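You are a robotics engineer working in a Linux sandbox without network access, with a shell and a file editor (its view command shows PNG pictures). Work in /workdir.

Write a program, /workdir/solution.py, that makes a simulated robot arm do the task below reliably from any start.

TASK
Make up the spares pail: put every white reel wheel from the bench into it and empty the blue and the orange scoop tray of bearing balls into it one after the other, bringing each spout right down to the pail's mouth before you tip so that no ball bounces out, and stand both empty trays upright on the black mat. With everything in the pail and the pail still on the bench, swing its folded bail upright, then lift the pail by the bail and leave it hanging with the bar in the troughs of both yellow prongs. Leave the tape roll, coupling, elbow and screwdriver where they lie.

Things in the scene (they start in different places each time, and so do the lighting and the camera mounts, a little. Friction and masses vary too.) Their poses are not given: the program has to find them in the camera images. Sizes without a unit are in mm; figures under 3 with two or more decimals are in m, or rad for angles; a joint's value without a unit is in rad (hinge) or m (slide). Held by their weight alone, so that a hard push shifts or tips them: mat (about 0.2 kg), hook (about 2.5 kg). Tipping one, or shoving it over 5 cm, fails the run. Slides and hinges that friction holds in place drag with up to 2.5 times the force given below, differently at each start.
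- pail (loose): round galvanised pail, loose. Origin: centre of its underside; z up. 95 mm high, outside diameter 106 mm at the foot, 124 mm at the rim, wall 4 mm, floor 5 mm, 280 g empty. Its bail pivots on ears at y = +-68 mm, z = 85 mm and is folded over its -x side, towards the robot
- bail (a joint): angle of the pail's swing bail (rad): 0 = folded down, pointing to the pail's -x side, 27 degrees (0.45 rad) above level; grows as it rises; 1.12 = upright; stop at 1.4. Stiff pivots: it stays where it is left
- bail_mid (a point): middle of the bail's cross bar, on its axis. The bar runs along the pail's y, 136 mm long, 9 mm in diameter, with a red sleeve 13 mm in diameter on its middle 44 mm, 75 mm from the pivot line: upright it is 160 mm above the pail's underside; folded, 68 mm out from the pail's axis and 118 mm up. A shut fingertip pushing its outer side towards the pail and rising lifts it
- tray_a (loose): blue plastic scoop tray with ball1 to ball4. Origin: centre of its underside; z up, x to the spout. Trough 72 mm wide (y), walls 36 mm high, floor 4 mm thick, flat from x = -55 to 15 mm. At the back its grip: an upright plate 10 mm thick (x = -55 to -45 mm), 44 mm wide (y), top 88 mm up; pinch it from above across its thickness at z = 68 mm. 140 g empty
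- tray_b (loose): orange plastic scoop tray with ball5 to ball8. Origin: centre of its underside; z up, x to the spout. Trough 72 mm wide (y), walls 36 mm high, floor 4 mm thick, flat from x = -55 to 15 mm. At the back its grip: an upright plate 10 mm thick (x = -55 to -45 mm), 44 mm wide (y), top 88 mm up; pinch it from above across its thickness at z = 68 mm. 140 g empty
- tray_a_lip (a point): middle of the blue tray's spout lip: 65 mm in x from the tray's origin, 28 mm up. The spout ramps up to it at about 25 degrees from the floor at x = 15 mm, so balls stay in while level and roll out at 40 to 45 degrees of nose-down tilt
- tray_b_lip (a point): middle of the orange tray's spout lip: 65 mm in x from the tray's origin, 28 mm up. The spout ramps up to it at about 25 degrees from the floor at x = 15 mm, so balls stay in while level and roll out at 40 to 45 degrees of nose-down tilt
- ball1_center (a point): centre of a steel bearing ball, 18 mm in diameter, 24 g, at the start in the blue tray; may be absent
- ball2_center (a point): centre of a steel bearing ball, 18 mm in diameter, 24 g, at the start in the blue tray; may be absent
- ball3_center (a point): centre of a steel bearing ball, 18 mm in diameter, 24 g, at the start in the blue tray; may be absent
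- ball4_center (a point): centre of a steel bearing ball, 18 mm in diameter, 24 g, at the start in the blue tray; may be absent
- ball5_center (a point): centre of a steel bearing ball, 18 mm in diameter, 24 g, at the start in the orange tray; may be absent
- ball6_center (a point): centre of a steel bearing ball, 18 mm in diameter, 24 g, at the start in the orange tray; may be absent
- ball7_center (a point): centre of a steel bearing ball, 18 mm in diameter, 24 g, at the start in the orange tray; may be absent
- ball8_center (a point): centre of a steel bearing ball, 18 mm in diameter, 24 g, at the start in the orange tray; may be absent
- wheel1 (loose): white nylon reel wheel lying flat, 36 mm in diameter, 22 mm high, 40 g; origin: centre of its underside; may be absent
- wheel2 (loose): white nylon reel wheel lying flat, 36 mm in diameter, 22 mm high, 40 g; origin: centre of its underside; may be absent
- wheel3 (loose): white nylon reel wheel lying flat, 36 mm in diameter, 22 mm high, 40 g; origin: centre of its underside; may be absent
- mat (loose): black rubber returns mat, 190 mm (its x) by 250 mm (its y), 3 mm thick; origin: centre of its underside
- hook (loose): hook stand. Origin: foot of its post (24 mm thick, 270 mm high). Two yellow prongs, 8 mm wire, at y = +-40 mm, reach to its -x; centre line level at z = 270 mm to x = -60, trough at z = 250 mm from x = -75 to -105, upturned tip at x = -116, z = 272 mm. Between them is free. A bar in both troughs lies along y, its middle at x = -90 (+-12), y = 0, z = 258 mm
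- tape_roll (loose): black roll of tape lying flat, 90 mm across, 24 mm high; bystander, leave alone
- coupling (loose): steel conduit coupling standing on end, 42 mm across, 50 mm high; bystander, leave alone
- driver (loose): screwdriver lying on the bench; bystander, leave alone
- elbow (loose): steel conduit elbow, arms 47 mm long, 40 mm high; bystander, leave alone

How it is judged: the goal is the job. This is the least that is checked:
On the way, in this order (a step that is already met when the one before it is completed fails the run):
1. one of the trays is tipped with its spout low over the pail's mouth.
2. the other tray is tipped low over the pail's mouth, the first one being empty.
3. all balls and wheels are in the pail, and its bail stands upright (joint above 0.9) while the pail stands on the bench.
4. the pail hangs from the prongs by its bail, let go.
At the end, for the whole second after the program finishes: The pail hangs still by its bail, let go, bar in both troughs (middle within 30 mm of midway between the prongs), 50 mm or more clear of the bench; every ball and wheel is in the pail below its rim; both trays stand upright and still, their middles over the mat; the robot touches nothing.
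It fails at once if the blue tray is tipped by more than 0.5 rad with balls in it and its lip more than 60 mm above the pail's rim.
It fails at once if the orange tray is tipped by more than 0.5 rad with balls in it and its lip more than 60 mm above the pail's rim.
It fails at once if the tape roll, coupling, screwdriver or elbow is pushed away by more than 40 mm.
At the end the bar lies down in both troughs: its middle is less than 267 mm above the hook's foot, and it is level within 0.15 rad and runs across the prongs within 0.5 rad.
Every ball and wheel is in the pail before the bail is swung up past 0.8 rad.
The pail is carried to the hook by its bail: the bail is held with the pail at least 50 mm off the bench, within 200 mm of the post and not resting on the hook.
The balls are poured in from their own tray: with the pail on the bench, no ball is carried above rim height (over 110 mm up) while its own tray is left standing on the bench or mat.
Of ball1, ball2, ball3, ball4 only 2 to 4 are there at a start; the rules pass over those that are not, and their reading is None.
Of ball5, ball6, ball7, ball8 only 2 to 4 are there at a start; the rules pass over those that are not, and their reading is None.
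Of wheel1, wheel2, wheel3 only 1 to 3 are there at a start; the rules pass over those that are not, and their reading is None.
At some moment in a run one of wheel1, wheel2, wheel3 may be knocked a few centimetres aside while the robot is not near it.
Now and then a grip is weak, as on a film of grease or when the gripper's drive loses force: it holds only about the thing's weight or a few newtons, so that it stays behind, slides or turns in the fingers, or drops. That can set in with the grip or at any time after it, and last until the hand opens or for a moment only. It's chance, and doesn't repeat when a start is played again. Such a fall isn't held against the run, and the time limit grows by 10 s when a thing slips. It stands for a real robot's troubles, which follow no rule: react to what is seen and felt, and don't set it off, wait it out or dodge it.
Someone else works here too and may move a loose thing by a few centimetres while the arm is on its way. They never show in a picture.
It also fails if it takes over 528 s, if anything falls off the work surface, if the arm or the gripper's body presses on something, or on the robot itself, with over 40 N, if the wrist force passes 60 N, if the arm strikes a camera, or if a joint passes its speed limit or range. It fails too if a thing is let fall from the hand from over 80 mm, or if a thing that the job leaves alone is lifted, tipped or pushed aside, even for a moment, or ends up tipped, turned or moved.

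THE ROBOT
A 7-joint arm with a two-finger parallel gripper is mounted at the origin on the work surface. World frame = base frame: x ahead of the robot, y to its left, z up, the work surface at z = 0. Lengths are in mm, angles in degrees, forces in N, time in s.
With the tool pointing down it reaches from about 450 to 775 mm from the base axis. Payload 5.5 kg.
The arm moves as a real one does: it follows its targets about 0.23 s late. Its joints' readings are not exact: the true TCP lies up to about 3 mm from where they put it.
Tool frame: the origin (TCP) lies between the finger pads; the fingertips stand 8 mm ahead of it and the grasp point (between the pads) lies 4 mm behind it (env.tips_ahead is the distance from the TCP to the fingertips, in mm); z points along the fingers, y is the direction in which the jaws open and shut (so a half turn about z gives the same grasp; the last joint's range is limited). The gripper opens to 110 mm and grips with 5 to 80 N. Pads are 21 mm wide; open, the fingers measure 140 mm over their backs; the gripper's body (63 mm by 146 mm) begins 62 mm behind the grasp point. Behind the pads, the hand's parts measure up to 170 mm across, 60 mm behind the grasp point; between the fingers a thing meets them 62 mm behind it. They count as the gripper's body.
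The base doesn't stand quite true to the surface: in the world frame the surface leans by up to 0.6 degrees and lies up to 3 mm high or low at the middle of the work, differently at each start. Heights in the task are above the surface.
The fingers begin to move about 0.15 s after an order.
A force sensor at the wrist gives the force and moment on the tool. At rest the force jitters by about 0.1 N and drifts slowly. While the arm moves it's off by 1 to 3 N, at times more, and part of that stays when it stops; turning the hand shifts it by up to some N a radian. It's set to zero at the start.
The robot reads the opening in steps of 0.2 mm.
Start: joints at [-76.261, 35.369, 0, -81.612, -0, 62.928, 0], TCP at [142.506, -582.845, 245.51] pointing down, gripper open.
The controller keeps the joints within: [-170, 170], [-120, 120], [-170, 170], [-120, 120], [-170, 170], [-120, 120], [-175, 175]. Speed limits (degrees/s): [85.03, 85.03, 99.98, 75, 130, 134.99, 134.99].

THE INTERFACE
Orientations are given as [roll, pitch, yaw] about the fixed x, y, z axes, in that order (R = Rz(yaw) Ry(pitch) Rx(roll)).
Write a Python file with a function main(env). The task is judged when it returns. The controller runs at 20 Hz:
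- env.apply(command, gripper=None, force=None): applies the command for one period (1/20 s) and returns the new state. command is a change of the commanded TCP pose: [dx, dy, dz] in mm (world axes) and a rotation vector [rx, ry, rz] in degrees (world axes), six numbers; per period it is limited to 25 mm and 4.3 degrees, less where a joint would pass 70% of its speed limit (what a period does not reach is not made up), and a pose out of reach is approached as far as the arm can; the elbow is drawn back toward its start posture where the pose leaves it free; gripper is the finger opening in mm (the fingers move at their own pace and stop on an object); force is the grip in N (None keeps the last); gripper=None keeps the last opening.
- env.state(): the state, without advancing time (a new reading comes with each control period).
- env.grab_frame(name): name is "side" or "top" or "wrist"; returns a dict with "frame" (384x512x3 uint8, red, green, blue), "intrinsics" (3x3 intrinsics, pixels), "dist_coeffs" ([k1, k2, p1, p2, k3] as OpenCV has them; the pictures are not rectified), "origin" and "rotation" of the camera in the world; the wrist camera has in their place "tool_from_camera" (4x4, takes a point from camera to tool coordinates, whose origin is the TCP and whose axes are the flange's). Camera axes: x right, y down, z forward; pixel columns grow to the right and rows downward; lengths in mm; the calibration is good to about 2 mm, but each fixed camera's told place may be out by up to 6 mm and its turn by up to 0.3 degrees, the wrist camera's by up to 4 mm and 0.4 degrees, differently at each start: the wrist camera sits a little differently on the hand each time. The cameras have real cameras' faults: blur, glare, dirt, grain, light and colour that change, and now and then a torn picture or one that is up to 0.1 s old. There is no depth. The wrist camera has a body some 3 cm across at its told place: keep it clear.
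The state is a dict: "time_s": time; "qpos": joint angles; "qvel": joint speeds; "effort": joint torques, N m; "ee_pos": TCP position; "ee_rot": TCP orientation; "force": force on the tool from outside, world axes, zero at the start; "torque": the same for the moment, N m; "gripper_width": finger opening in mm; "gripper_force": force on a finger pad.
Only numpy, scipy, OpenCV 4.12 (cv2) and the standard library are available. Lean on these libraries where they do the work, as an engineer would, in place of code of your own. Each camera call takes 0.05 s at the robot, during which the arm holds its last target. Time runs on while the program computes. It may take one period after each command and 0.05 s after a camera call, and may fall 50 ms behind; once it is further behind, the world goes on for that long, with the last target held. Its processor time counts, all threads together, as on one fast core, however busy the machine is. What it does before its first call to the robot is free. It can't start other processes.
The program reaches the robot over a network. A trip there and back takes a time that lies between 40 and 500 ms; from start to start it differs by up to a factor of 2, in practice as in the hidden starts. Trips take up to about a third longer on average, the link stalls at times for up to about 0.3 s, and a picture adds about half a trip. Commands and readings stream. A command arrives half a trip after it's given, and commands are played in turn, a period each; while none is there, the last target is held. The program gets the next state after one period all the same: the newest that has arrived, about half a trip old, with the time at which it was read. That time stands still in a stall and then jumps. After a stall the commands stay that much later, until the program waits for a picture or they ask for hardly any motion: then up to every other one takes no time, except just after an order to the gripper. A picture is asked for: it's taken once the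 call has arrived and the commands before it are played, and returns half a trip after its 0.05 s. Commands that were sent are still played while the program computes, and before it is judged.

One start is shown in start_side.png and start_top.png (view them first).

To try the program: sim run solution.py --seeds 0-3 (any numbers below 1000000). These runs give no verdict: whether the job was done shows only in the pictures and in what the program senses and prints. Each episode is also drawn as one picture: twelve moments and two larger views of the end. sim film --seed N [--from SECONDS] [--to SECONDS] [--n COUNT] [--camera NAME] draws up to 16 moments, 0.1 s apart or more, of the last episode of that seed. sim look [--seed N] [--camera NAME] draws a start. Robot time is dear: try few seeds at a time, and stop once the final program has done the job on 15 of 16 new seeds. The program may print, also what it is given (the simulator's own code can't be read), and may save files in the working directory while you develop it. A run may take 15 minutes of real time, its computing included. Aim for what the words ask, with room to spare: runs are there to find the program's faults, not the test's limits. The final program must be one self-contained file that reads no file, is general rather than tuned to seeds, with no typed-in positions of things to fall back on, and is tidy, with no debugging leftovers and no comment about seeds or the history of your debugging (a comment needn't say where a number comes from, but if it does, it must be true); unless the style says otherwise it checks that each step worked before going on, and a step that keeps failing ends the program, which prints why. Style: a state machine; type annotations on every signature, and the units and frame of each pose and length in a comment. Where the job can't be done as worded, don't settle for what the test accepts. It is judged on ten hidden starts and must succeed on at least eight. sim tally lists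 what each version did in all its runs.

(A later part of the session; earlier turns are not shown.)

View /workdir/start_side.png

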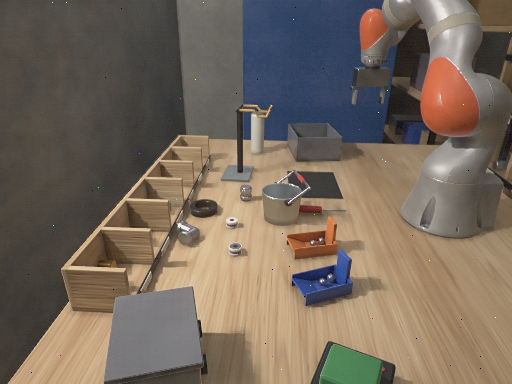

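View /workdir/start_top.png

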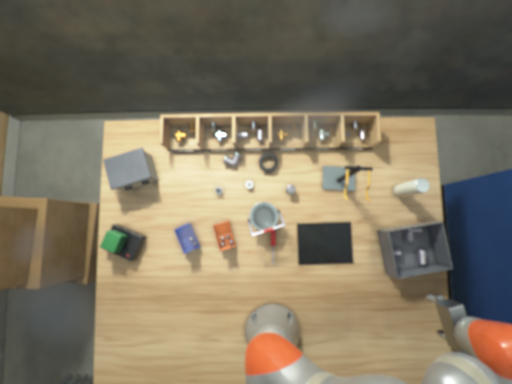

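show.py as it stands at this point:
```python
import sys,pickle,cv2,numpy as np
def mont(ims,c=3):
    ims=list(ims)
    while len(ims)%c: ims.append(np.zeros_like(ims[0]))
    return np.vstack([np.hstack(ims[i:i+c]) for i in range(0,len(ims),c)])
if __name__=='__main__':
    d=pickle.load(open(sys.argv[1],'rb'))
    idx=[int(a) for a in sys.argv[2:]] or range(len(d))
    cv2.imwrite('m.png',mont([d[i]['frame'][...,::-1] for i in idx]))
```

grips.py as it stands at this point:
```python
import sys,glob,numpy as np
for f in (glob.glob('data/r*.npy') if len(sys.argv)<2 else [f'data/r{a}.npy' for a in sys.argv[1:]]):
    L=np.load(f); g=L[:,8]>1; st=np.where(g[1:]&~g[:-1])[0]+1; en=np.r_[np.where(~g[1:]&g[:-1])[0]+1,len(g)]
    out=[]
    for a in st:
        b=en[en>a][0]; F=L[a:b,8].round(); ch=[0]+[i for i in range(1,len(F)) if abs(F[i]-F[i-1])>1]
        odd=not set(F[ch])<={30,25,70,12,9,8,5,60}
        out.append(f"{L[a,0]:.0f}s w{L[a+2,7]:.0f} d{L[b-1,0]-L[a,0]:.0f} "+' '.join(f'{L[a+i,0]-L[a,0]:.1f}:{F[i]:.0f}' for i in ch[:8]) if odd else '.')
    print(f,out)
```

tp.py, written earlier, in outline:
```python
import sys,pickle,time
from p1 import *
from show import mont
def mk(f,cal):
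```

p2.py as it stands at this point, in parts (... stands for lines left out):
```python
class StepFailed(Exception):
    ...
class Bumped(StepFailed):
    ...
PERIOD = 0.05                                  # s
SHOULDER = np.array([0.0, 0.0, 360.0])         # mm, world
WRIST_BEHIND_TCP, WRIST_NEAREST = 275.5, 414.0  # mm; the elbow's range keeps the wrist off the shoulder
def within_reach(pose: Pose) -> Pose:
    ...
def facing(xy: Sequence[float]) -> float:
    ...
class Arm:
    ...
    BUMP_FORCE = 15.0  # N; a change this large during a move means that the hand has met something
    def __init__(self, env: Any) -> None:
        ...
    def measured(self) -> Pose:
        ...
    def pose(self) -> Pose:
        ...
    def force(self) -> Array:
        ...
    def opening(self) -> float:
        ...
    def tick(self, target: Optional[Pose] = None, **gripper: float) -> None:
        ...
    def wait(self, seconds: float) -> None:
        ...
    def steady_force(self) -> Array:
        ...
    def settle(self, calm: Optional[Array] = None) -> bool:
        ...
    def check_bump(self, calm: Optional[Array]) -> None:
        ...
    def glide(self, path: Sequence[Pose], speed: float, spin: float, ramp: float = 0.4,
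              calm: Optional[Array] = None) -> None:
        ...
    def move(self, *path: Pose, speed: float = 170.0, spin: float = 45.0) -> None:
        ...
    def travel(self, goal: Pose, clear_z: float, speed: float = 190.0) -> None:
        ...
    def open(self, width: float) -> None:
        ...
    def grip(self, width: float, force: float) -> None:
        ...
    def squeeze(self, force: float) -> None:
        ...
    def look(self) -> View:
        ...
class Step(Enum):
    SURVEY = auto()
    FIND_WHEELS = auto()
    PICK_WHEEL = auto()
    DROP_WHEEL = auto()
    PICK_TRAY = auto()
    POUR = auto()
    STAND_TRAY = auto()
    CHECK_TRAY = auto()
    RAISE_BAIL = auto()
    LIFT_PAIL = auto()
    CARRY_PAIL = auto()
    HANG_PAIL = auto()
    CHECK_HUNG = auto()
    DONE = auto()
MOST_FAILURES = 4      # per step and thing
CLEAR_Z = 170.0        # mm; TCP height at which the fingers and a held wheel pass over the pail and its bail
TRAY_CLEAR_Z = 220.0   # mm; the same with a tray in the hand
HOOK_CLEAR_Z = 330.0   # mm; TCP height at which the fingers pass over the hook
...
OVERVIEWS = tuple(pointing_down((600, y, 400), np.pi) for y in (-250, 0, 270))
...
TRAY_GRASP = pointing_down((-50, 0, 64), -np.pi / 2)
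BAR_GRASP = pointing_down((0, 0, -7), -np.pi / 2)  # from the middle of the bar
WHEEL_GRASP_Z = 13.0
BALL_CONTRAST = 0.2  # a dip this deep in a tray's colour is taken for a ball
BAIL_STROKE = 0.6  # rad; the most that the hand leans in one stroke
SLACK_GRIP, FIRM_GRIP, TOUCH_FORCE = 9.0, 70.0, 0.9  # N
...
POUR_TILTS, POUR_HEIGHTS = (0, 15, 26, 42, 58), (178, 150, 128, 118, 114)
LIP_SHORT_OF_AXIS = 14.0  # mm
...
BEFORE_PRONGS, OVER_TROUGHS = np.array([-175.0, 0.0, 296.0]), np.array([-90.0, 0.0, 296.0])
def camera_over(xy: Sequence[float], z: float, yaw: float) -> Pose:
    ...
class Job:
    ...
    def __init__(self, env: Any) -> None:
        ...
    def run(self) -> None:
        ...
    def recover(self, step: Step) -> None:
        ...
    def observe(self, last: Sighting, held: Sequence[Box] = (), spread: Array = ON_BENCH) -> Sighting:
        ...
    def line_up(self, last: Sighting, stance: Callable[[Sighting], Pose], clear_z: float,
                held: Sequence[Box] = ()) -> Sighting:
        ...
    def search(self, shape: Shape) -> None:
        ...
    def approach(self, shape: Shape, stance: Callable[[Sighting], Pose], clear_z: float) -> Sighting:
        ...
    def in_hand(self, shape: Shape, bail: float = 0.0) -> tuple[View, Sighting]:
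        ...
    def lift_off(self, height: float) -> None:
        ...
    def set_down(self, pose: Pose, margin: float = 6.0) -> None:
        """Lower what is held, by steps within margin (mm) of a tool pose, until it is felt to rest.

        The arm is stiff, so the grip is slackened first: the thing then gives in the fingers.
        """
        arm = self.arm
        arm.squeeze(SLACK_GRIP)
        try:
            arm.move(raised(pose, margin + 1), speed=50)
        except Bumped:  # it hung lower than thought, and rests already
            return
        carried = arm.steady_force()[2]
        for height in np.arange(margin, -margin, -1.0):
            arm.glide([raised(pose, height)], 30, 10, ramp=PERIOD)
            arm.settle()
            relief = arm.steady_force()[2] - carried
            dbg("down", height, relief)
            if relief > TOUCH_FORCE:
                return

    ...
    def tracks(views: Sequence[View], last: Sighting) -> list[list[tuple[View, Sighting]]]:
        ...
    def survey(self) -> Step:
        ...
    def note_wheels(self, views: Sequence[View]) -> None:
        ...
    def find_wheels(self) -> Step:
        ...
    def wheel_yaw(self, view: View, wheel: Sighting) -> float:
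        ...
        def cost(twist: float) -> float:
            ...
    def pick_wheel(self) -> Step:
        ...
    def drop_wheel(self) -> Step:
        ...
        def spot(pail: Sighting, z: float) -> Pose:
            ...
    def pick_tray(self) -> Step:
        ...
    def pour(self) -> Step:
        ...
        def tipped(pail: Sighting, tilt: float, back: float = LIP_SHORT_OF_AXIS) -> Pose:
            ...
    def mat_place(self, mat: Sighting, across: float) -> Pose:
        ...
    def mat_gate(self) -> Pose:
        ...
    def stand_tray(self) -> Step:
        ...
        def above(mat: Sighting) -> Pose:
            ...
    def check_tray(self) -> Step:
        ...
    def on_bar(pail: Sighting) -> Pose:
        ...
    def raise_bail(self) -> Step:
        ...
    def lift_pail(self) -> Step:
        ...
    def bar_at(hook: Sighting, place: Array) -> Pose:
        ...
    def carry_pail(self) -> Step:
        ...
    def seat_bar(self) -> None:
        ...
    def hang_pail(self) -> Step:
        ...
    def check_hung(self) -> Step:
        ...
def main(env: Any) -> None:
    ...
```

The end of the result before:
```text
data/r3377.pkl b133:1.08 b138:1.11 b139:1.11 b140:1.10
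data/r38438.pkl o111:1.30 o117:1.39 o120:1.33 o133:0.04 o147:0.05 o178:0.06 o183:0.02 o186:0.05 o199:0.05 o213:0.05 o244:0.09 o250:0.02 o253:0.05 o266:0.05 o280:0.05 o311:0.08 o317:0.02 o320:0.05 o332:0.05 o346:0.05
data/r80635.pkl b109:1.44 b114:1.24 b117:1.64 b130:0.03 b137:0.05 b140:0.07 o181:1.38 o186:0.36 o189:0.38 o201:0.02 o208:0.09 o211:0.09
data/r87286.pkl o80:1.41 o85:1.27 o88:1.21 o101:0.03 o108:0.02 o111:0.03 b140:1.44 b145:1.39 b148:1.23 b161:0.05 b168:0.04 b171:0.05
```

```bash
cd /workdir; sed -i "s/^BALL_CONTRAST = 0.2  #.*/BALL_CONTRAST = 0.25  # a white spot this bright in a tray is taken for a ball/" p2.py; sed -i 's/            dbg("down", height, relief)/            if relief > TOUCH_FORCE: dbg("down", height, relief)/' p2.py; cat p1.py p2.py dev_tail.py > dev.py; time sim run dev.py --seeds 2,4,5,6
```

```text
seed 2: ran (277.72 s, 12.48 s of it while the program computed)
  peaks (forces smoothed over 0.04 s; joint_speed as a share of its limit): {'wrist_N': 21.01, 'joint_speed': 0.52}; upsets: ['pail was moved 19 mm at 54.3 s', 'wheel2 knocked at 68.7 s']
  printed:
       0.0 s  SURVEY
             cal [-2.98 -0.81 -1.27 -0.7   0.21  0.01 -1.39 -0.19  0.48 -0.59] [('pail', 5), ('mat', 2), ('hook', 1), ('blue', 2), ('oran', 3)]
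             [('pail', array([545.43,   2.2 ,   0.  ,  -0.39,   0.  ,   0.  ,   0.18])), ('mat', array([ 381.86, -271.52,    0.  ,    0.12,    0.  ,    0.  ,    0.  ])), ('hook', array([ 674.93, -313.29,    0.  ,   -0.02,    0.  ,    0.  ,    0.  ])), ('blue tray', array([424.31, 364.77,   0.  ,  -0.05,   0.  ,   0.  ,   0.  ])), ('orange tray', array([410.13, 208.43,   0.  ,  -0.14,   0.  ,   0.  ,   0.  ]))]
             wheels [array([604.26, 328.67]), array([627.92, 232.91])]
      33.4 s  PICK_WHEEL
      52.4 s  DROP_WHEEL
      66.3 s  PICK_WHEEL
      79.8 s  DROP_WHEEL
      90.3 s  FIND_WHEELS
             wheels []
      99.0 s  PICK_TRAY
             in hand orange tray [ 0.16  0.67 -2.05] [-1.05  0.15  0.  ] 0.96 0.75
             balls 1.31
     113.1 s  POUR
             in hand orange tray [ 0.54 -0.46 -2.59] [ 0.68  1.41 -0.  ] 0.89 0.75
             rim [-0.52  1.53] 0.88 0.54
             in hand orange tray [ 0.5  -0.39 -2.56] [ 0.67  1.38 -0.  ] 0.91 0.75
             left 0.03
     130.4 s  STAND_TRAY
             in hand orange tray [-0.55  1.   -2.99] [-0.15 -0.02  0.  ] 0.94 0.75
             down 3.0 2.19
     148.5 s  CHECK_TRAY
             on mat 1.38 -52.36 0.8 0.04
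     152.2 s  PICK_TRAY
             in hand blue tray [ 0.14  0.37 -1.84] [-0.93  0.06  0.  ] 0.91 0.75
             balls 1.28
     167.7 s  POUR
             in hand blue tray [-1.04  0.6  -2.3 ] [-0.08 -0.16  0.  ] 0.87 0.75
             rim [-1.01  0.91] 0.92 0.54
             in hand blue tray [-0.43  0.21 -2.33] [ 0.23  0.47 -0.  ] 0.87 0.75
             left 0.05
     184.8 s  STAND_TRAY
             in hand blue tray [-0.38  0.99 -2.4 ] [ 0.11  0.01 -0.  ] 0.91 0.75
             down 0.0 21.5
     208.5 s  CHECK_TRAY
             on mat 1.61 58.55 0.78 0.04
     211.5 s  RAISE_BAIL
             pail [560.58  -7.52   0.    -0.4    0.     0.     0.14] 0.73
             pail [561.04  -7.31   0.    -0.41   0.     0.     0.63] 0.73
             pail [561.68  -7.16   0.    -0.41   0.     0.     1.12] 0.8
     242.8 s  LIFT_PAIL
             in hand pail [0.68 2.67 0.07] [-1.98  0.74 -1.69] 0.85 0.48
     249.3 s  CARRY_PAIL
             hook [ 675.57 -314.82    0.     -0.02    0.      0.      0.  ] 0.9 0.87
             in hand pail [-1.1   2.2  -0.24] [-1.82 -0.8   2.82] 0.8 0.49
     257.0 s  HANG_PAIL
             down 1.0 1.53
     271.9 s  CHECK_HUNG
             hung [ 0.94 -2.65  0.55] [ 589.35 -310.27   98.65   -0.01   -0.02    0.03    1.12] 0.69
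     275.7 s  The pail is made up and hangs on the hook.
    tag 38438 qmax [ 76.  64.  34. 119.  54.  88. 122.]
seed 4: ran (291.12 s, 10.32 s of it while the program computed)
  peaks (forces smoothed over 0.04 s; joint_speed as a share of its limit): {'wrist_N': 21.11, 'joint_speed': 0.44}
  printed:
       0.0 s  SURVEY
             cal [-2.78  2.96 -0.11 -0.16  0.35  0.21 -1.07  0.35  0.12 -0.52] [('pail', 4), ('mat', 2), ('hook', 1), ('blue', 4), ('oran', 2)]
             [('pail', array([558.91,  32.71,   0.  ,  -0.34,   0.  ,   0.  ,   0.1 ])), ('mat', array([ 384.73, -262.44,    0.  ,   -0.02,    0.  ,    0.  ,    0.  ])), ('hook', array([ 666.91, -252.11,    0.  ,   -0.06,    0.  ,    0.  ,    0.  ])), ('blue tray', array([429.6 , 232.3 ,   0.  ,   0.38,   0.  ,   0.  ,   0.  ])), ('orange tray', array([440.99, 390.43,   0.  ,  -0.07,   0.  ,   0.  ,   0.  ]))]
             wheels [array([616.48, 214.88])]
      34.2 s  PICK_WHEEL
      52.0 s  PICK_WHEEL failed: the thing held has slipped out of the fingers
      56.0 s  FIND_WHEELS
             wheels [array([616.  , 216.25])]
      65.7 s  PICK_WHEEL
      80.7 s  DROP_WHEEL
      91.9 s  FIND_WHEELS
             wheels []
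     100.8 s  PICK_TRAY
             in hand blue tray [-0.72  1.86 -1.09] [-1.94 -0.72  0.  ] 0.83 0.75
             balls 1.54
     116.6 s  POUR
             in hand blue tray [ 0.39 -0.56 -2.02] [ 0.54  1.35 -0.  ] 0.87 0.75
             rim [0.74 1.36] 0.88 0.54
             in hand blue tray [ 0.52 -0.64 -1.94] [ 0.59  1.49 -0.  ] 0.85 0.75
             left 0.04
     134.8 s  STAND_TRAY
             in hand blue tray [-0.58  0.8  -2.47] [ 0.02 -0.   -0.  ] 0.91 0.75
             down 1.0 21.61
     159.6 s  CHECK_TRAY
             on mat 1.7 -51.07 0.8 0.03
     163.4 s  PICK_TRAY
             in hand orange tray [ 0.5   1.87 -0.94] [-2.05  0.17  0.  ] 0.87 0.75
             balls 1.39
     180.3 s  POUR
             in hand orange tray [ 1.61 -1.24 -1.14] [ 0.86  2.17 -0.  ] 0.87 0.75
             rim [0.7  1.07] 0.96 0.56
             in hand orange tray [ 1.44 -1.12 -1.17] [ 0.79  1.99 -0.  ] 0.87 0.75
             left 0.03
     198.1 s  STAND_TRAY
             in hand orange tray [-0.51  0.44 -1.24] [-0.07  0.    0.  ] 0.96 0.75
             down 2.0 15.85
     217.8 s  CHECK_TRAY
             on mat 1.59 59.39 0.78 0.04
     221.1 s  RAISE_BAIL
             pail [557.76  32.22   0.    -0.34   0.     0.     0.11] 0.78
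             pail [559.16  31.93   0.    -0.33   0.     0.     0.62] 0.78
             pail [559.82  32.09   0.    -0.34   0.     0.     1.14] 0.78
     253.7 s  LIFT_PAIL
             in hand pail [0.56 2.37 0.12] [-1.87  0.63 -1.58] 0.93 0.47
     260.8 s  CARRY_PAIL
             hook [ 668.28 -253.82    0.     -0.05    0.      0.      0.  ] 0.75 0.86
             in hand pail [3.49 0.86 0.18] [-1.15  2.71  6.07] 0.6 0.45
     268.9 s  HANG_PAIL
             down 1.0 12.67
     284.8 s  CHECK_HUNG
             hung [ 1.17 -2.53  1.1 ] [ 577.64 -245.6    99.19   -0.05   -0.      0.03    1.14] 0.77
     289.0 s  The pail is made up and hangs on the hook.
    tag 80339 qmax [ 76.  61.  33. 115.  53.  90. 114.]
seed 5: ran (325.52 s, 11.96 s of it while the program computed)
  peaks (forces smoothed over 0.04 s; joint_speed as a share of its limit): {'wrist_N': 16.38, 'joint_speed': 0.5}; upsets: ['wheel3 knocked at 62.1 s']
  printed:
       0.0 s  SURVEY
             cal [-4.19  4.43 -0.59 -0.74  0.44 -0.05 -2.43 -0.23  0.54 -0.29] [('pail', 4), ('mat', 2), ('hook', 1), ('blue', 2), ('oran', 2)]
             [('pail', array([547.31,  49.9 ,   0.  ,  -0.17,   0.  ,   0.  ,  -0.  ])), ('mat', array([ 393.08, -251.58,    0.  ,   -0.08,    0.  ,    0.  ,    0.  ])), ('hook', array([ 674.63, -320.97,    0.  ,    0.07,    0.  ,    0.  ,    0.  ])), ('blue tray', array([428.67, 218.49,   0.  ,  -0.46,   0.  ,   0.  ,   0.  ])), ('orange tray', array([471.9 , 382.39,   0.  ,  -0.06,   0.  ,   0.  ,   0.  ]))]
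             wheels [array([598.  , 318.11]), array([617.7 , 208.47]), array([661.18, 116.91])]
      32.6 s  PICK_WHEEL
      51.4 s  DROP_WHEEL
      62.5 s  PICK_WHEEL
      75.5 s  DROP_WHEEL
      85.8 s  PICK_WHEEL
     100.1 s  PICK_WHEEL failed: the thing held has slipped out of the fingers
     103.9 s  FIND_WHEELS
             wheels [array([679.47,  77.56])]
     112.5 s  PICK_WHEEL
     126.3 s  DROP_WHEEL
     137.3 s  FIND_WHEELS
             wheels []
     146.6 s  PICK_TRAY
             in hand blue tray [-0.29 -0.61 -3.07] [-0.35  0.17  0.  ] 0.91 0.75
             balls 1.5
     160.7 s  POUR
             in hand blue tray [-0.3  -0.08 -3.07] [ 0.35  0.98 -0.  ] 0.96 0.75
             rim [-0.23  0.36] 0.89 0.56
             in hand blue tray [-0.12 -0.13 -3.16] [ 0.44  1.23 -0.  ] 0.94 0.75
             left 0.04
     177.2 s  STAND_TRAY
             in hand blue tray [-0.17  1.9  -3.42] [-0.46  0.04  0.  ] 0.94 0.76
             down 0.0 6.34
     198.3 s  CHECK_TRAY
             on mat 1.57 -52.28 0.82 0.04
     201.9 s  PICK_TRAY
             in hand orange tray [ 0.38  0.96 -2.01] [-1.84  0.13  0.  ] 0.94 0.75
             balls 1.71
     217.3 s  POUR
             in hand orange tray [ 0.78 -0.61 -2.96] [ 0.79  2.19 -0.  ] 0.87 0.75
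             rim [-0.06 -0.12] 0.88 0.54
             in hand orange tray [ 0.61 -0.49 -3.07] [ 0.77  2.15 -0.  ] 0.89 0.75
             left 0.04
     234.5 s  STAND_TRAY
             in hand orange tray [-0.03  1.94 -3.02] [-0.22  0.02  0.  ] 0.92 0.76
             down 0.0 17.37
     255.3 s  CHECK_TRAY
             on mat 1.23 57.62 0.8 0.04
     258.1 s  RAISE_BAIL
             pail [547.44  49.08   0.    -0.17   0.     0.     0.  ] 0.74
             pail [548.32  49.27   0.    -0.16   0.     0.     0.57] 0.77
             pail [548.57  49.78   0.    -0.18   0.     0.     1.13] 0.75
     290.1 s  LIFT_PAIL
             in hand pail [ 1.98  2.07 -0.16] [-1.84  1.58 -0.05] 0.78 0.47
     296.6 s  CARRY_PAIL
             hook [ 674.71 -322.32    0.      0.07    0.      0.      0.  ] 0.88 0.86
             in hand pail [ 3.41  0.87 -0.73] [-0.81  2.65 -7.19] 0.53 0.52
     305.2 s  HANG_PAIL
             down 1.0 2.22
     319.5 s  CHECK_HUNG
             hung [ 0.87 -2.27  1.23] [ 582.28 -324.64   99.36    0.06    0.01    0.04    1.13] 0.78
     323.2 s  The pail is made up and hangs on the hook.
    tag 81707 qmax [ 76.  64.  34. 115.  55.  93. 130.]
seed 6: ran (239.44 s, 10.44 s of it while the program computed)
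  peaks (forces smoothed over 0.04 s; joint_speed as a share of its limit): {'wrist_N': 7.14, 'joint_speed': 0.49}; upsets: ['wheel2 knocked at 8.6 s']
  printed:
       0.0 s  SURVEY
             cal [-4.    1.13  2.11 -0.39  0.44  0.14  2.24 -0.12  0.2  -0.34] [('pail', 4), ('mat', 2), ('hook', 1), ('blue', 1), ('blue', 1), ('oran', 3)]
             [('pail', array([527.29,  22.08,   0.  ,  -0.11,   0.  ,   0.  ,   0.16])), ('mat', array([ 398.02, -272.08,    0.  ,   -0.01,    0.  ,    0.  ,    0.  ])), ('hook', array([ 666.7 , -285.55,    0.  ,    0.07,    0.  ,    0.  ,    0.  ])), ('blue tray', array([412.68, 364.68,   0.  ,   0.17,   0.  ,   0.  ,   0.  ])), ('orange tray', array([446.88, 226.73,   0.  ,  -0.49,   0.  ,   0.  ,   0.  ]))]
             wheels [array([589.76, 364.39])]
      30.8 s  PICK_WHEEL
      49.8 s  DROP_WHEEL
      60.6 s  FIND_WHEELS
             wheels []
      68.4 s  PICK_TRAY
             in hand orange tray [-0.61 -0.79 -2.6 ] [ 0.36 -0.19 -0.  ] 0.91 0.75
             balls 0.8
      81.6 s  POUR
             in hand orange tray [-1.28  0.63 -3.05] [-0.15 -0.39  0.  ] 0.91 0.75
             rim [0.89 0.95] 0.92 0.54
             in hand orange tray [-0.23  0.04 -3.03] [0.31 0.81 0.  ] 0.94 0.75
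             left 0.06
      97.7 s  STAND_TRAY
             in hand orange tray [-0.15  1.63 -3.66] [-0.47  0.01 -0.  ] 0.87 0.75
             down 1.0 1.68
     117.3 s  CHECK_TRAY
             on mat -1.02 -51.38 0.73 0.06
     120.8 s  PICK_TRAY
             in hand blue tray [-0.13 -0.32 -2.52] [-0.48 -0.08  0.  ] 0.89 0.75
             balls 1.2
     136.1 s  POUR
             in hand blue tray [-1.44  0.54 -3.33] [-0.09 -0.23  0.  ] 0.91 0.75
             rim [1.05 0.91] 0.88 0.54
             in hand blue tray [-2.09  0.95 -3.23] [-0.33 -0.87  0.  ] 0.9 0.76
             left 0.09
     152.9 s  STAND_TRAY
             in hand blue tray [-0.03  1.82 -3.41] [-0.53  0.01  0.  ] 0.87 0.75
             down 0.0 6.93
     172.4 s  CHECK_TRAY
             on mat 0.15 59.02 0.78 0.08
     175.4 s  RAISE_BAIL
             pail [526.31  22.19   0.    -0.1    0.     0.     0.2 ] 0.72
             pail [526.5   22.14   0.    -0.09   0.     0.     0.66] 0.77
             pail [526.61  22.1    0.    -0.1    0.     0.     1.12] 0.77
     205.2 s  LIFT_PAIL
             in hand pail [-1.1   2.11 -0.17] [-2.04 -0.99 -1.38] 0.83 0.5
     211.4 s  CARRY_PAIL
             hook [ 667.46 -286.33    0.      0.07    0.      0.      0.  ] 0.85 0.86
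             in hand pail [-1.34  1.39 -0.63] [-1.9  -1.37 -0.19] 0.79 0.49
     219.0 s  HANG_PAIL
             down 0.0 10.5
     233.7 s  CHECK_HUNG
             hung [ 1.44 -1.3   4.41] [ 569.2  -287.88  102.76    0.09    0.06    0.04    1.12] 0.74
     237.5 s  The pail is made up and hangs on the hook.
    tag 23278 qmax [ 76.  64.  30. 111.  57.  88. 127.]
seed 2 drawn, picture: /workdir/pics/film_16_2.png
seed 4 drawn, picture: /workdir/pics/film_16_4.png
seed 5 drawn, picture: /workdir/pics/film_16_5.png
seed 6 drawn, picture: /workdir/pics/film_16_6.png
4 run

real	8m18.054s
user	0m0.039s
sys	0m0.020s
```

```bash
cd /workdir; cat > audit.py <<'E'
import sys,pickle,cv2,numpy as np
from show import mont
rows=[]
for a in sys.argv[1:]:
    tag,film=a.split(':'); d=pickle.load(open(f'data/r{tag}.pkl','rb'))
    pail=[f for f in d if 34<f['state']['gripper_width']<38 and abs(f['state']['ee_pos'][2]-230)<6 and f['state']['ee_pos'][1]>-120][0]
    g=lambda im:(255*(im/255.)**.6).astype(np.uint8)
    F=cv2.imread(f'pics/{film}.png')
    rows+=[cv2.resize(d[2]['frame'][40:320,80:453,::-1],(512,384),interpolation=cv2.INTER_CUBIC),cv2.resize(g(pail['frame'][35:185,160:360,::-1]),(512,384),interpolation=cv2.INTER_CUBIC),cv2.resize(F[675:,:600],(512,384)),cv2.resize(F[790:1015,750:1050],(512,384))]
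cv2.imwrite('m.png',mont(rows,4))
E
python3 audit.py 38438:film_16_2 80339:film_16_4 81707:film_16_5 23278:film_16_6; python3 grips.py 38438 80339 81707 23278
```

View /workdir/m.png

```text
data/r38438.npy ['.', '77s w35 d11 0.0:30 0.2:22 0.2:5 1.2:30', '109s w10 d36 0.0:2 0.0:25 1.4:70 32.2:9', '.', '.', '.', '.']
data/r80339.npy ['51s w35 d1 0.0:31 0.2:9 0.3:3', '.', '.', '.', '.', '.', '.']
data/r81707.npy ['.', '.', '99s w35 d0 0.0:30 0.2:22 0.2:7 0.3:1', '.', '.', '.', '.', '.', '.']
data/r23278.npy ['47s w35 d11 0.0:30 0.2:23 0.2:18', '78s w10 d36 0.0:25 1.3:70 5.2:47 30.7:9', '.', '.', '.', '.']
```

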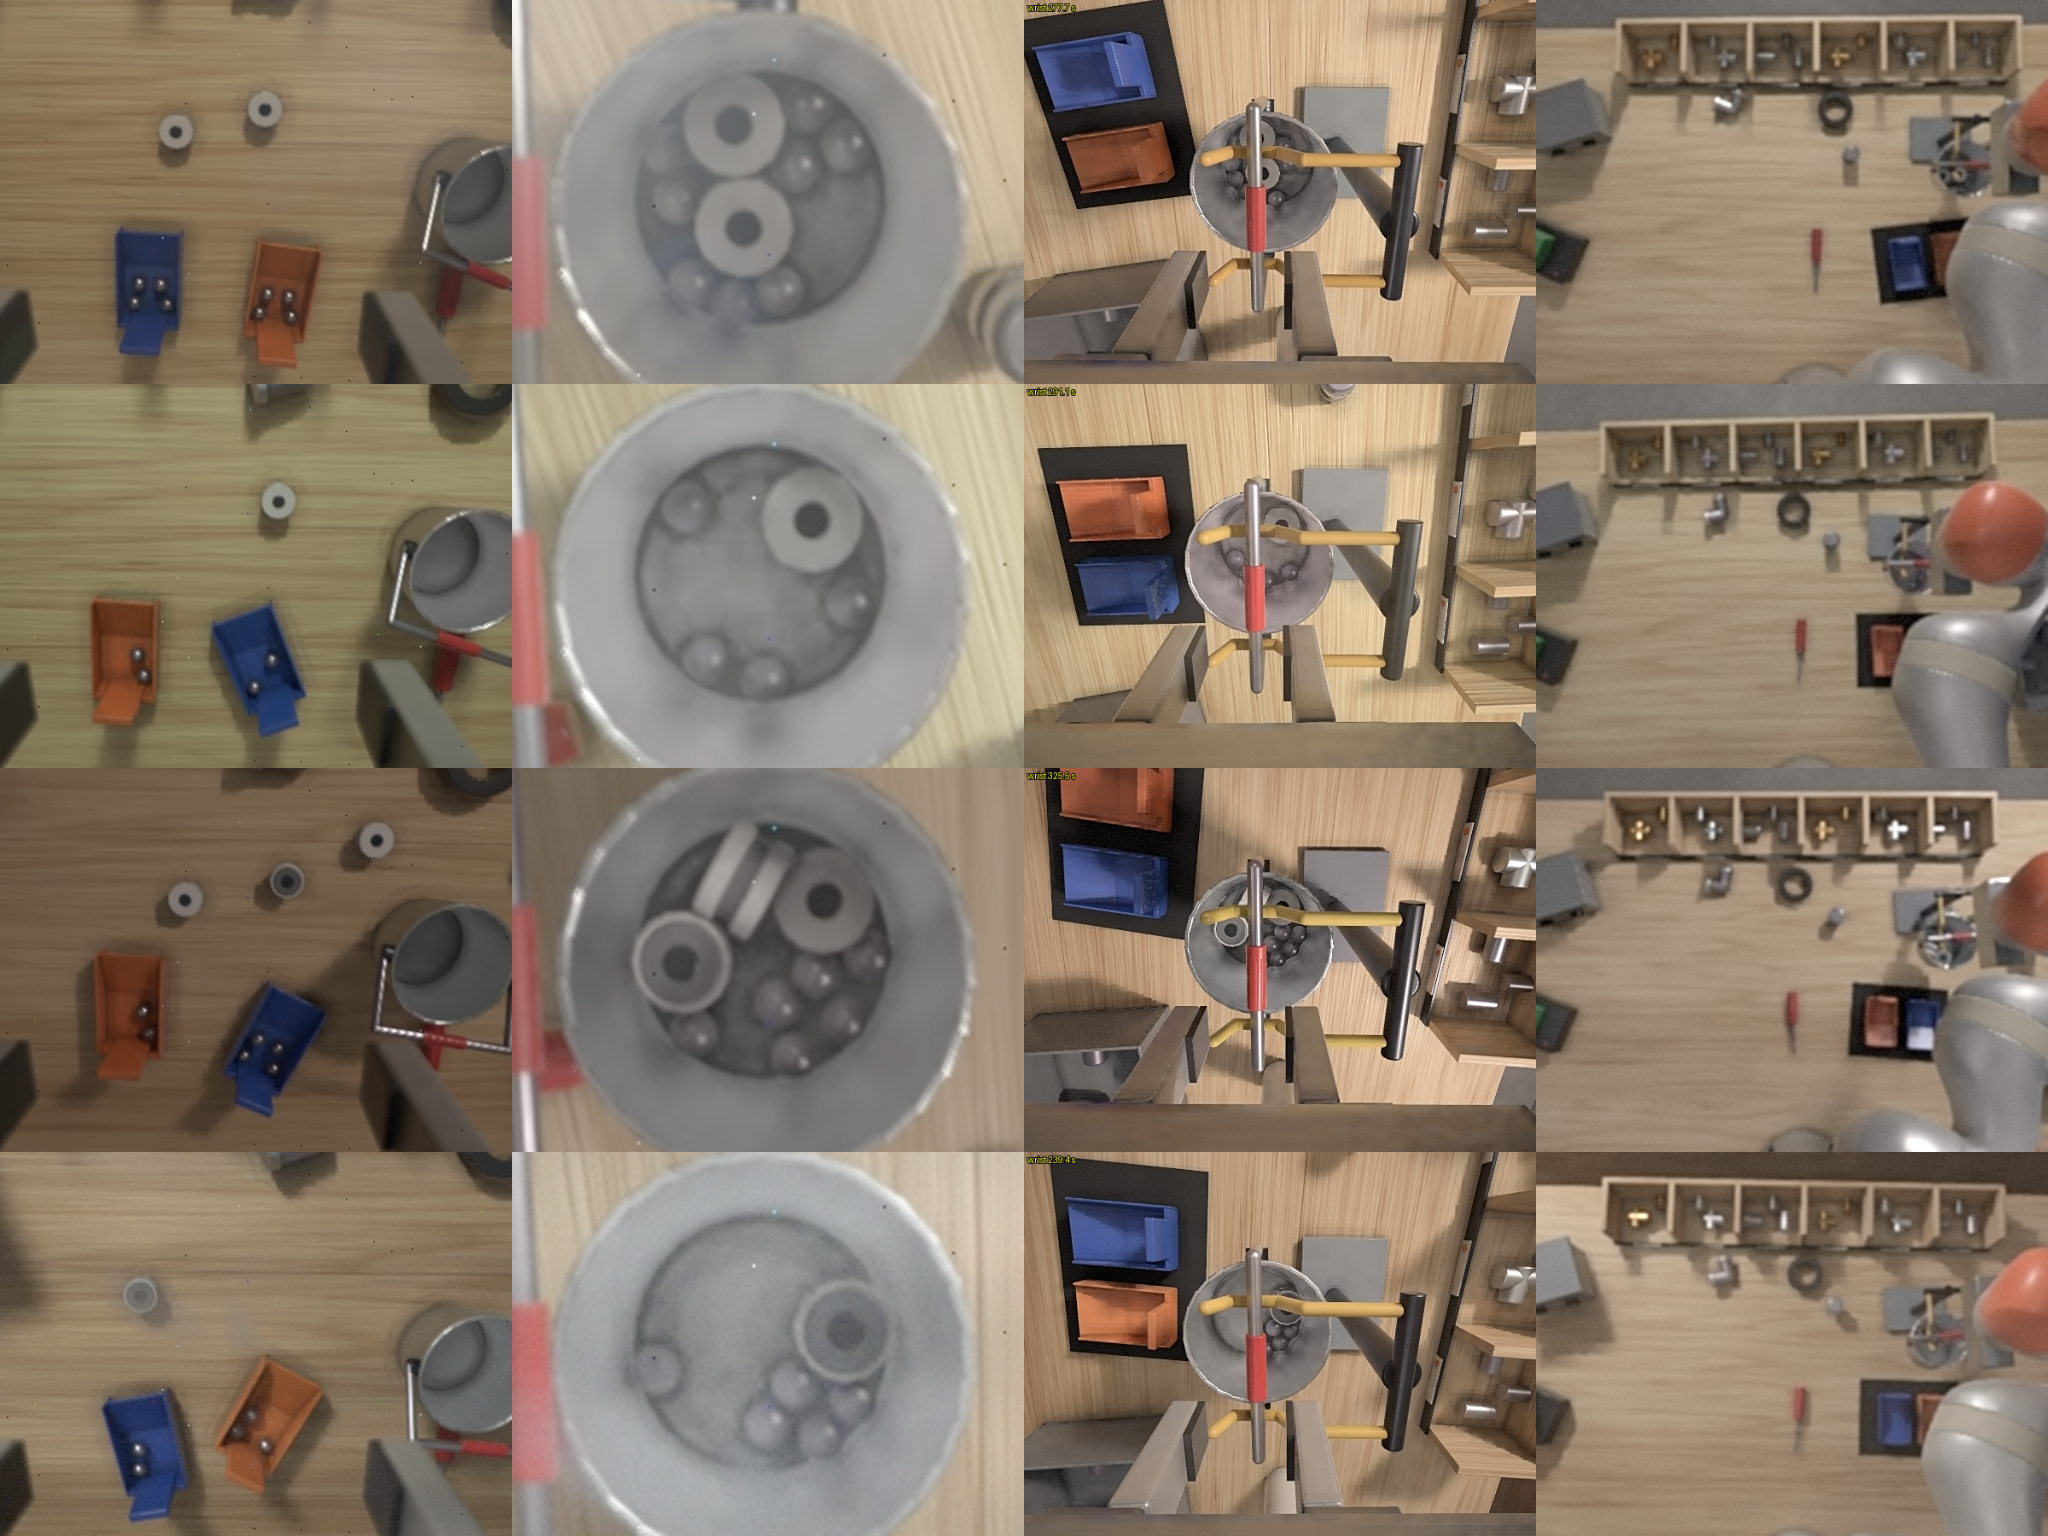

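```bash
cd /workdir; cat > t7.py <<'E'
from tp import *
import glob
for fn in sorted(glob.glob('data/*.pkl')):
  d=[f for f in pickle.load(open(fn,'rb')) if f['name']=='wrist']
  cal=Calibration(d[-1]['cal']) if 'cal' in d[-1] else Calibration()
  out=[]
  for f in d[:4]:
    v=mk(f,cal); o=[]
    face = ring(12, WHEEL_HEIGHT, 16, PALE).points; grey=v.paint('grey')
    for k,p in enumerate(propose(v,WHEEL,v.camera[:2,3],400,60)):
      fd=EdgeMatch(v,p,6).found.mean()
      if fd<.45: continue
      r=refine(v,p,reaches=(6,3)); g=np.sort(v.sample(grey,v.project(transform(r.pose,face))[None]))[0,2]
      if r.support>.55 and r.seen>.8: o.append(f"[{k} {r.xy[0]:.0f},{r.xy[1]:.0f} f{fd:.2f} s{r.support:.2f} g{g:.2f}]")
    out.append(' '.join(o))
  print(fn,*out,sep='\n    ')
E
OMP_NUM_THREADS=1 python3 t7.py
```

```text
data/old.pkl
    
    
    [0 670,86 f1.00 s0.95 g1.00]
    [0 668,84 f1.00 s1.00 g1.00]
data/r23278.pkl
    
    
    [3 589,363 f1.00 s0.97 g1.00]
    [0 590,364 f1.00 s1.00 g1.00]
data/r3377.pkl
    
    [1 682,100 f1.00 s1.00 g1.00] [2 634,209 f1.00 s0.97 g1.00]
    [0 634,209 f1.00 s1.00 g1.00] [1 681,100 f1.00 s0.93 g1.00] [2 592,340 f1.00 s1.00 g1.00] [23 448,392 f0.97 s0.75 g0.00]
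    [0 592,342 f1.00 s1.00 g1.00] [1 634,211 f1.00 s0.97 g1.00]
data/r38438.pkl
    
    [0 604,328 f1.00 s1.00 g1.00] [1 628,233 f1.00 s1.00 g1.00]
    [0 603,327 f1.00 s1.00 g1.00] [1 627,233 f1.00 s1.00 g1.00] [3 391,200 f0.85 s0.62 g0.00] [8 397,228 f0.85 s0.70 g0.00]
    [8 604,329 f1.00 s1.00 g1.00] [9 629,234 f1.00 s1.00 g1.00]
data/r80339.pkl
    
    [0 618,216 f1.00 s0.97 g1.00]
    [0 616,216 f1.00 s1.00 g1.00]
    [0 616,217 f1.00 s1.00 g1.00]
data/r80635.pkl
    
    [1 629,210 f1.00 s0.97 g1.00]
    [0 592,340 f1.00 s0.93 g1.00] [1 628,210 f1.00 s1.00 g1.00] [34 431,371 f0.90 s0.57 g0.00]
    [0 593,341 f1.00 s1.00 g1.00] [1 629,211 f1.00 s1.00 g1.00]
data/r81707.pkl
    
    [0 662,117 f1.00 s0.95 g1.00] [1 618,209 f1.00 s0.93 g1.00] [2 597,316 f1.00 s0.93 g1.00]
    [0 618,208 f1.00 s1.00 g1.00] [1 661,118 f1.00 s1.00 g1.00] [2 597,317 f1.00 s1.00 g1.00]
    [0 598,318 f1.00 s1.00 g1.00] [1 618,210 f1.00 s1.00 g1.00]
data/r87286.pkl
    
    [0 670,85 f1.00 s1.00 g1.00]
    [0 669,86 f1.00 s1.00 g1.00]
    
data/s0.pkl
    
    [0 681,100 f1.00 s1.00 g1.00] [2 634,212 f1.00 s0.95 g1.00]
    [0 632,210 f1.00 s1.00 g1.00] [1 678,100 f1.00 s0.93 g1.00] [2 590,341 f1.00 s0.95 g1.00] [29 444,395 f0.97 s0.78 g0.00]
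    [0 679,98 f1.00 s0.95 g1.00] [1 590,341 f1.00 s0.90 g1.00] [2 632,208 f1.00 s0.95 g1.00]
data/s11.pkl
    
    [0 658,83 f1.00 s1.00 g1.00] [1 623,217 f1.00 s0.97 g1.00] [2 596,317 f1.00 s1.00 g1.00]
    [0 593,322 f1.00 s1.00 g1.00] [1 655,86 f1.00 s1.00 g1.00] [2 620,221 f1.00 s1.00 g1.00]
    [0 622,220 f1.00 s1.00 g1.00] [1 656,86 f1.00 s0.97 g1.00] [2 595,320 f1.00 s1.00 g1.00]
data/s8.pkl
    
    [0 655,196 f1.00 s1.00 g0.98] [1 681,83 f1.00 s1.00 g1.00]
    [0 658,273 f1.00 s1.00 g1.00] [1 677,85 f1.00 s1.00 g1.00] [28 419,357 f0.93 s0.62 g0.00]
    [0 659,273 f1.00 s0.97 g0.95] [1 678,84 f1.00 s1.00 g0.95]
data/s9.pkl
    
    [0 665,90 f1.00 s1.00 g1.00] [1 648,192 f1.00 s1.00 g1.00] [2 600,310 f1.00 s0.97 g1.00] [8 464,247 f0.78 s0.62 g0.00] [12 452,223 f0.85 s0.70 g0.00]
    [0 597,311 f1.00 s0.95 g1.00] [2 645,194 f1.00 s1.00 g1.00] [6 450,232 f0.82 s0.70 g0.00] [11 464,254 f0.80 s0.65 g0.00] [12 662,92 f1.00 s1.00 g1.00]
    [0 662,91 f1.00 s0.97 g1.00] [1 598,310 f1.00 s0.97 g1.00] [2 645,193 f1.00 s1.00 g1.00]
```

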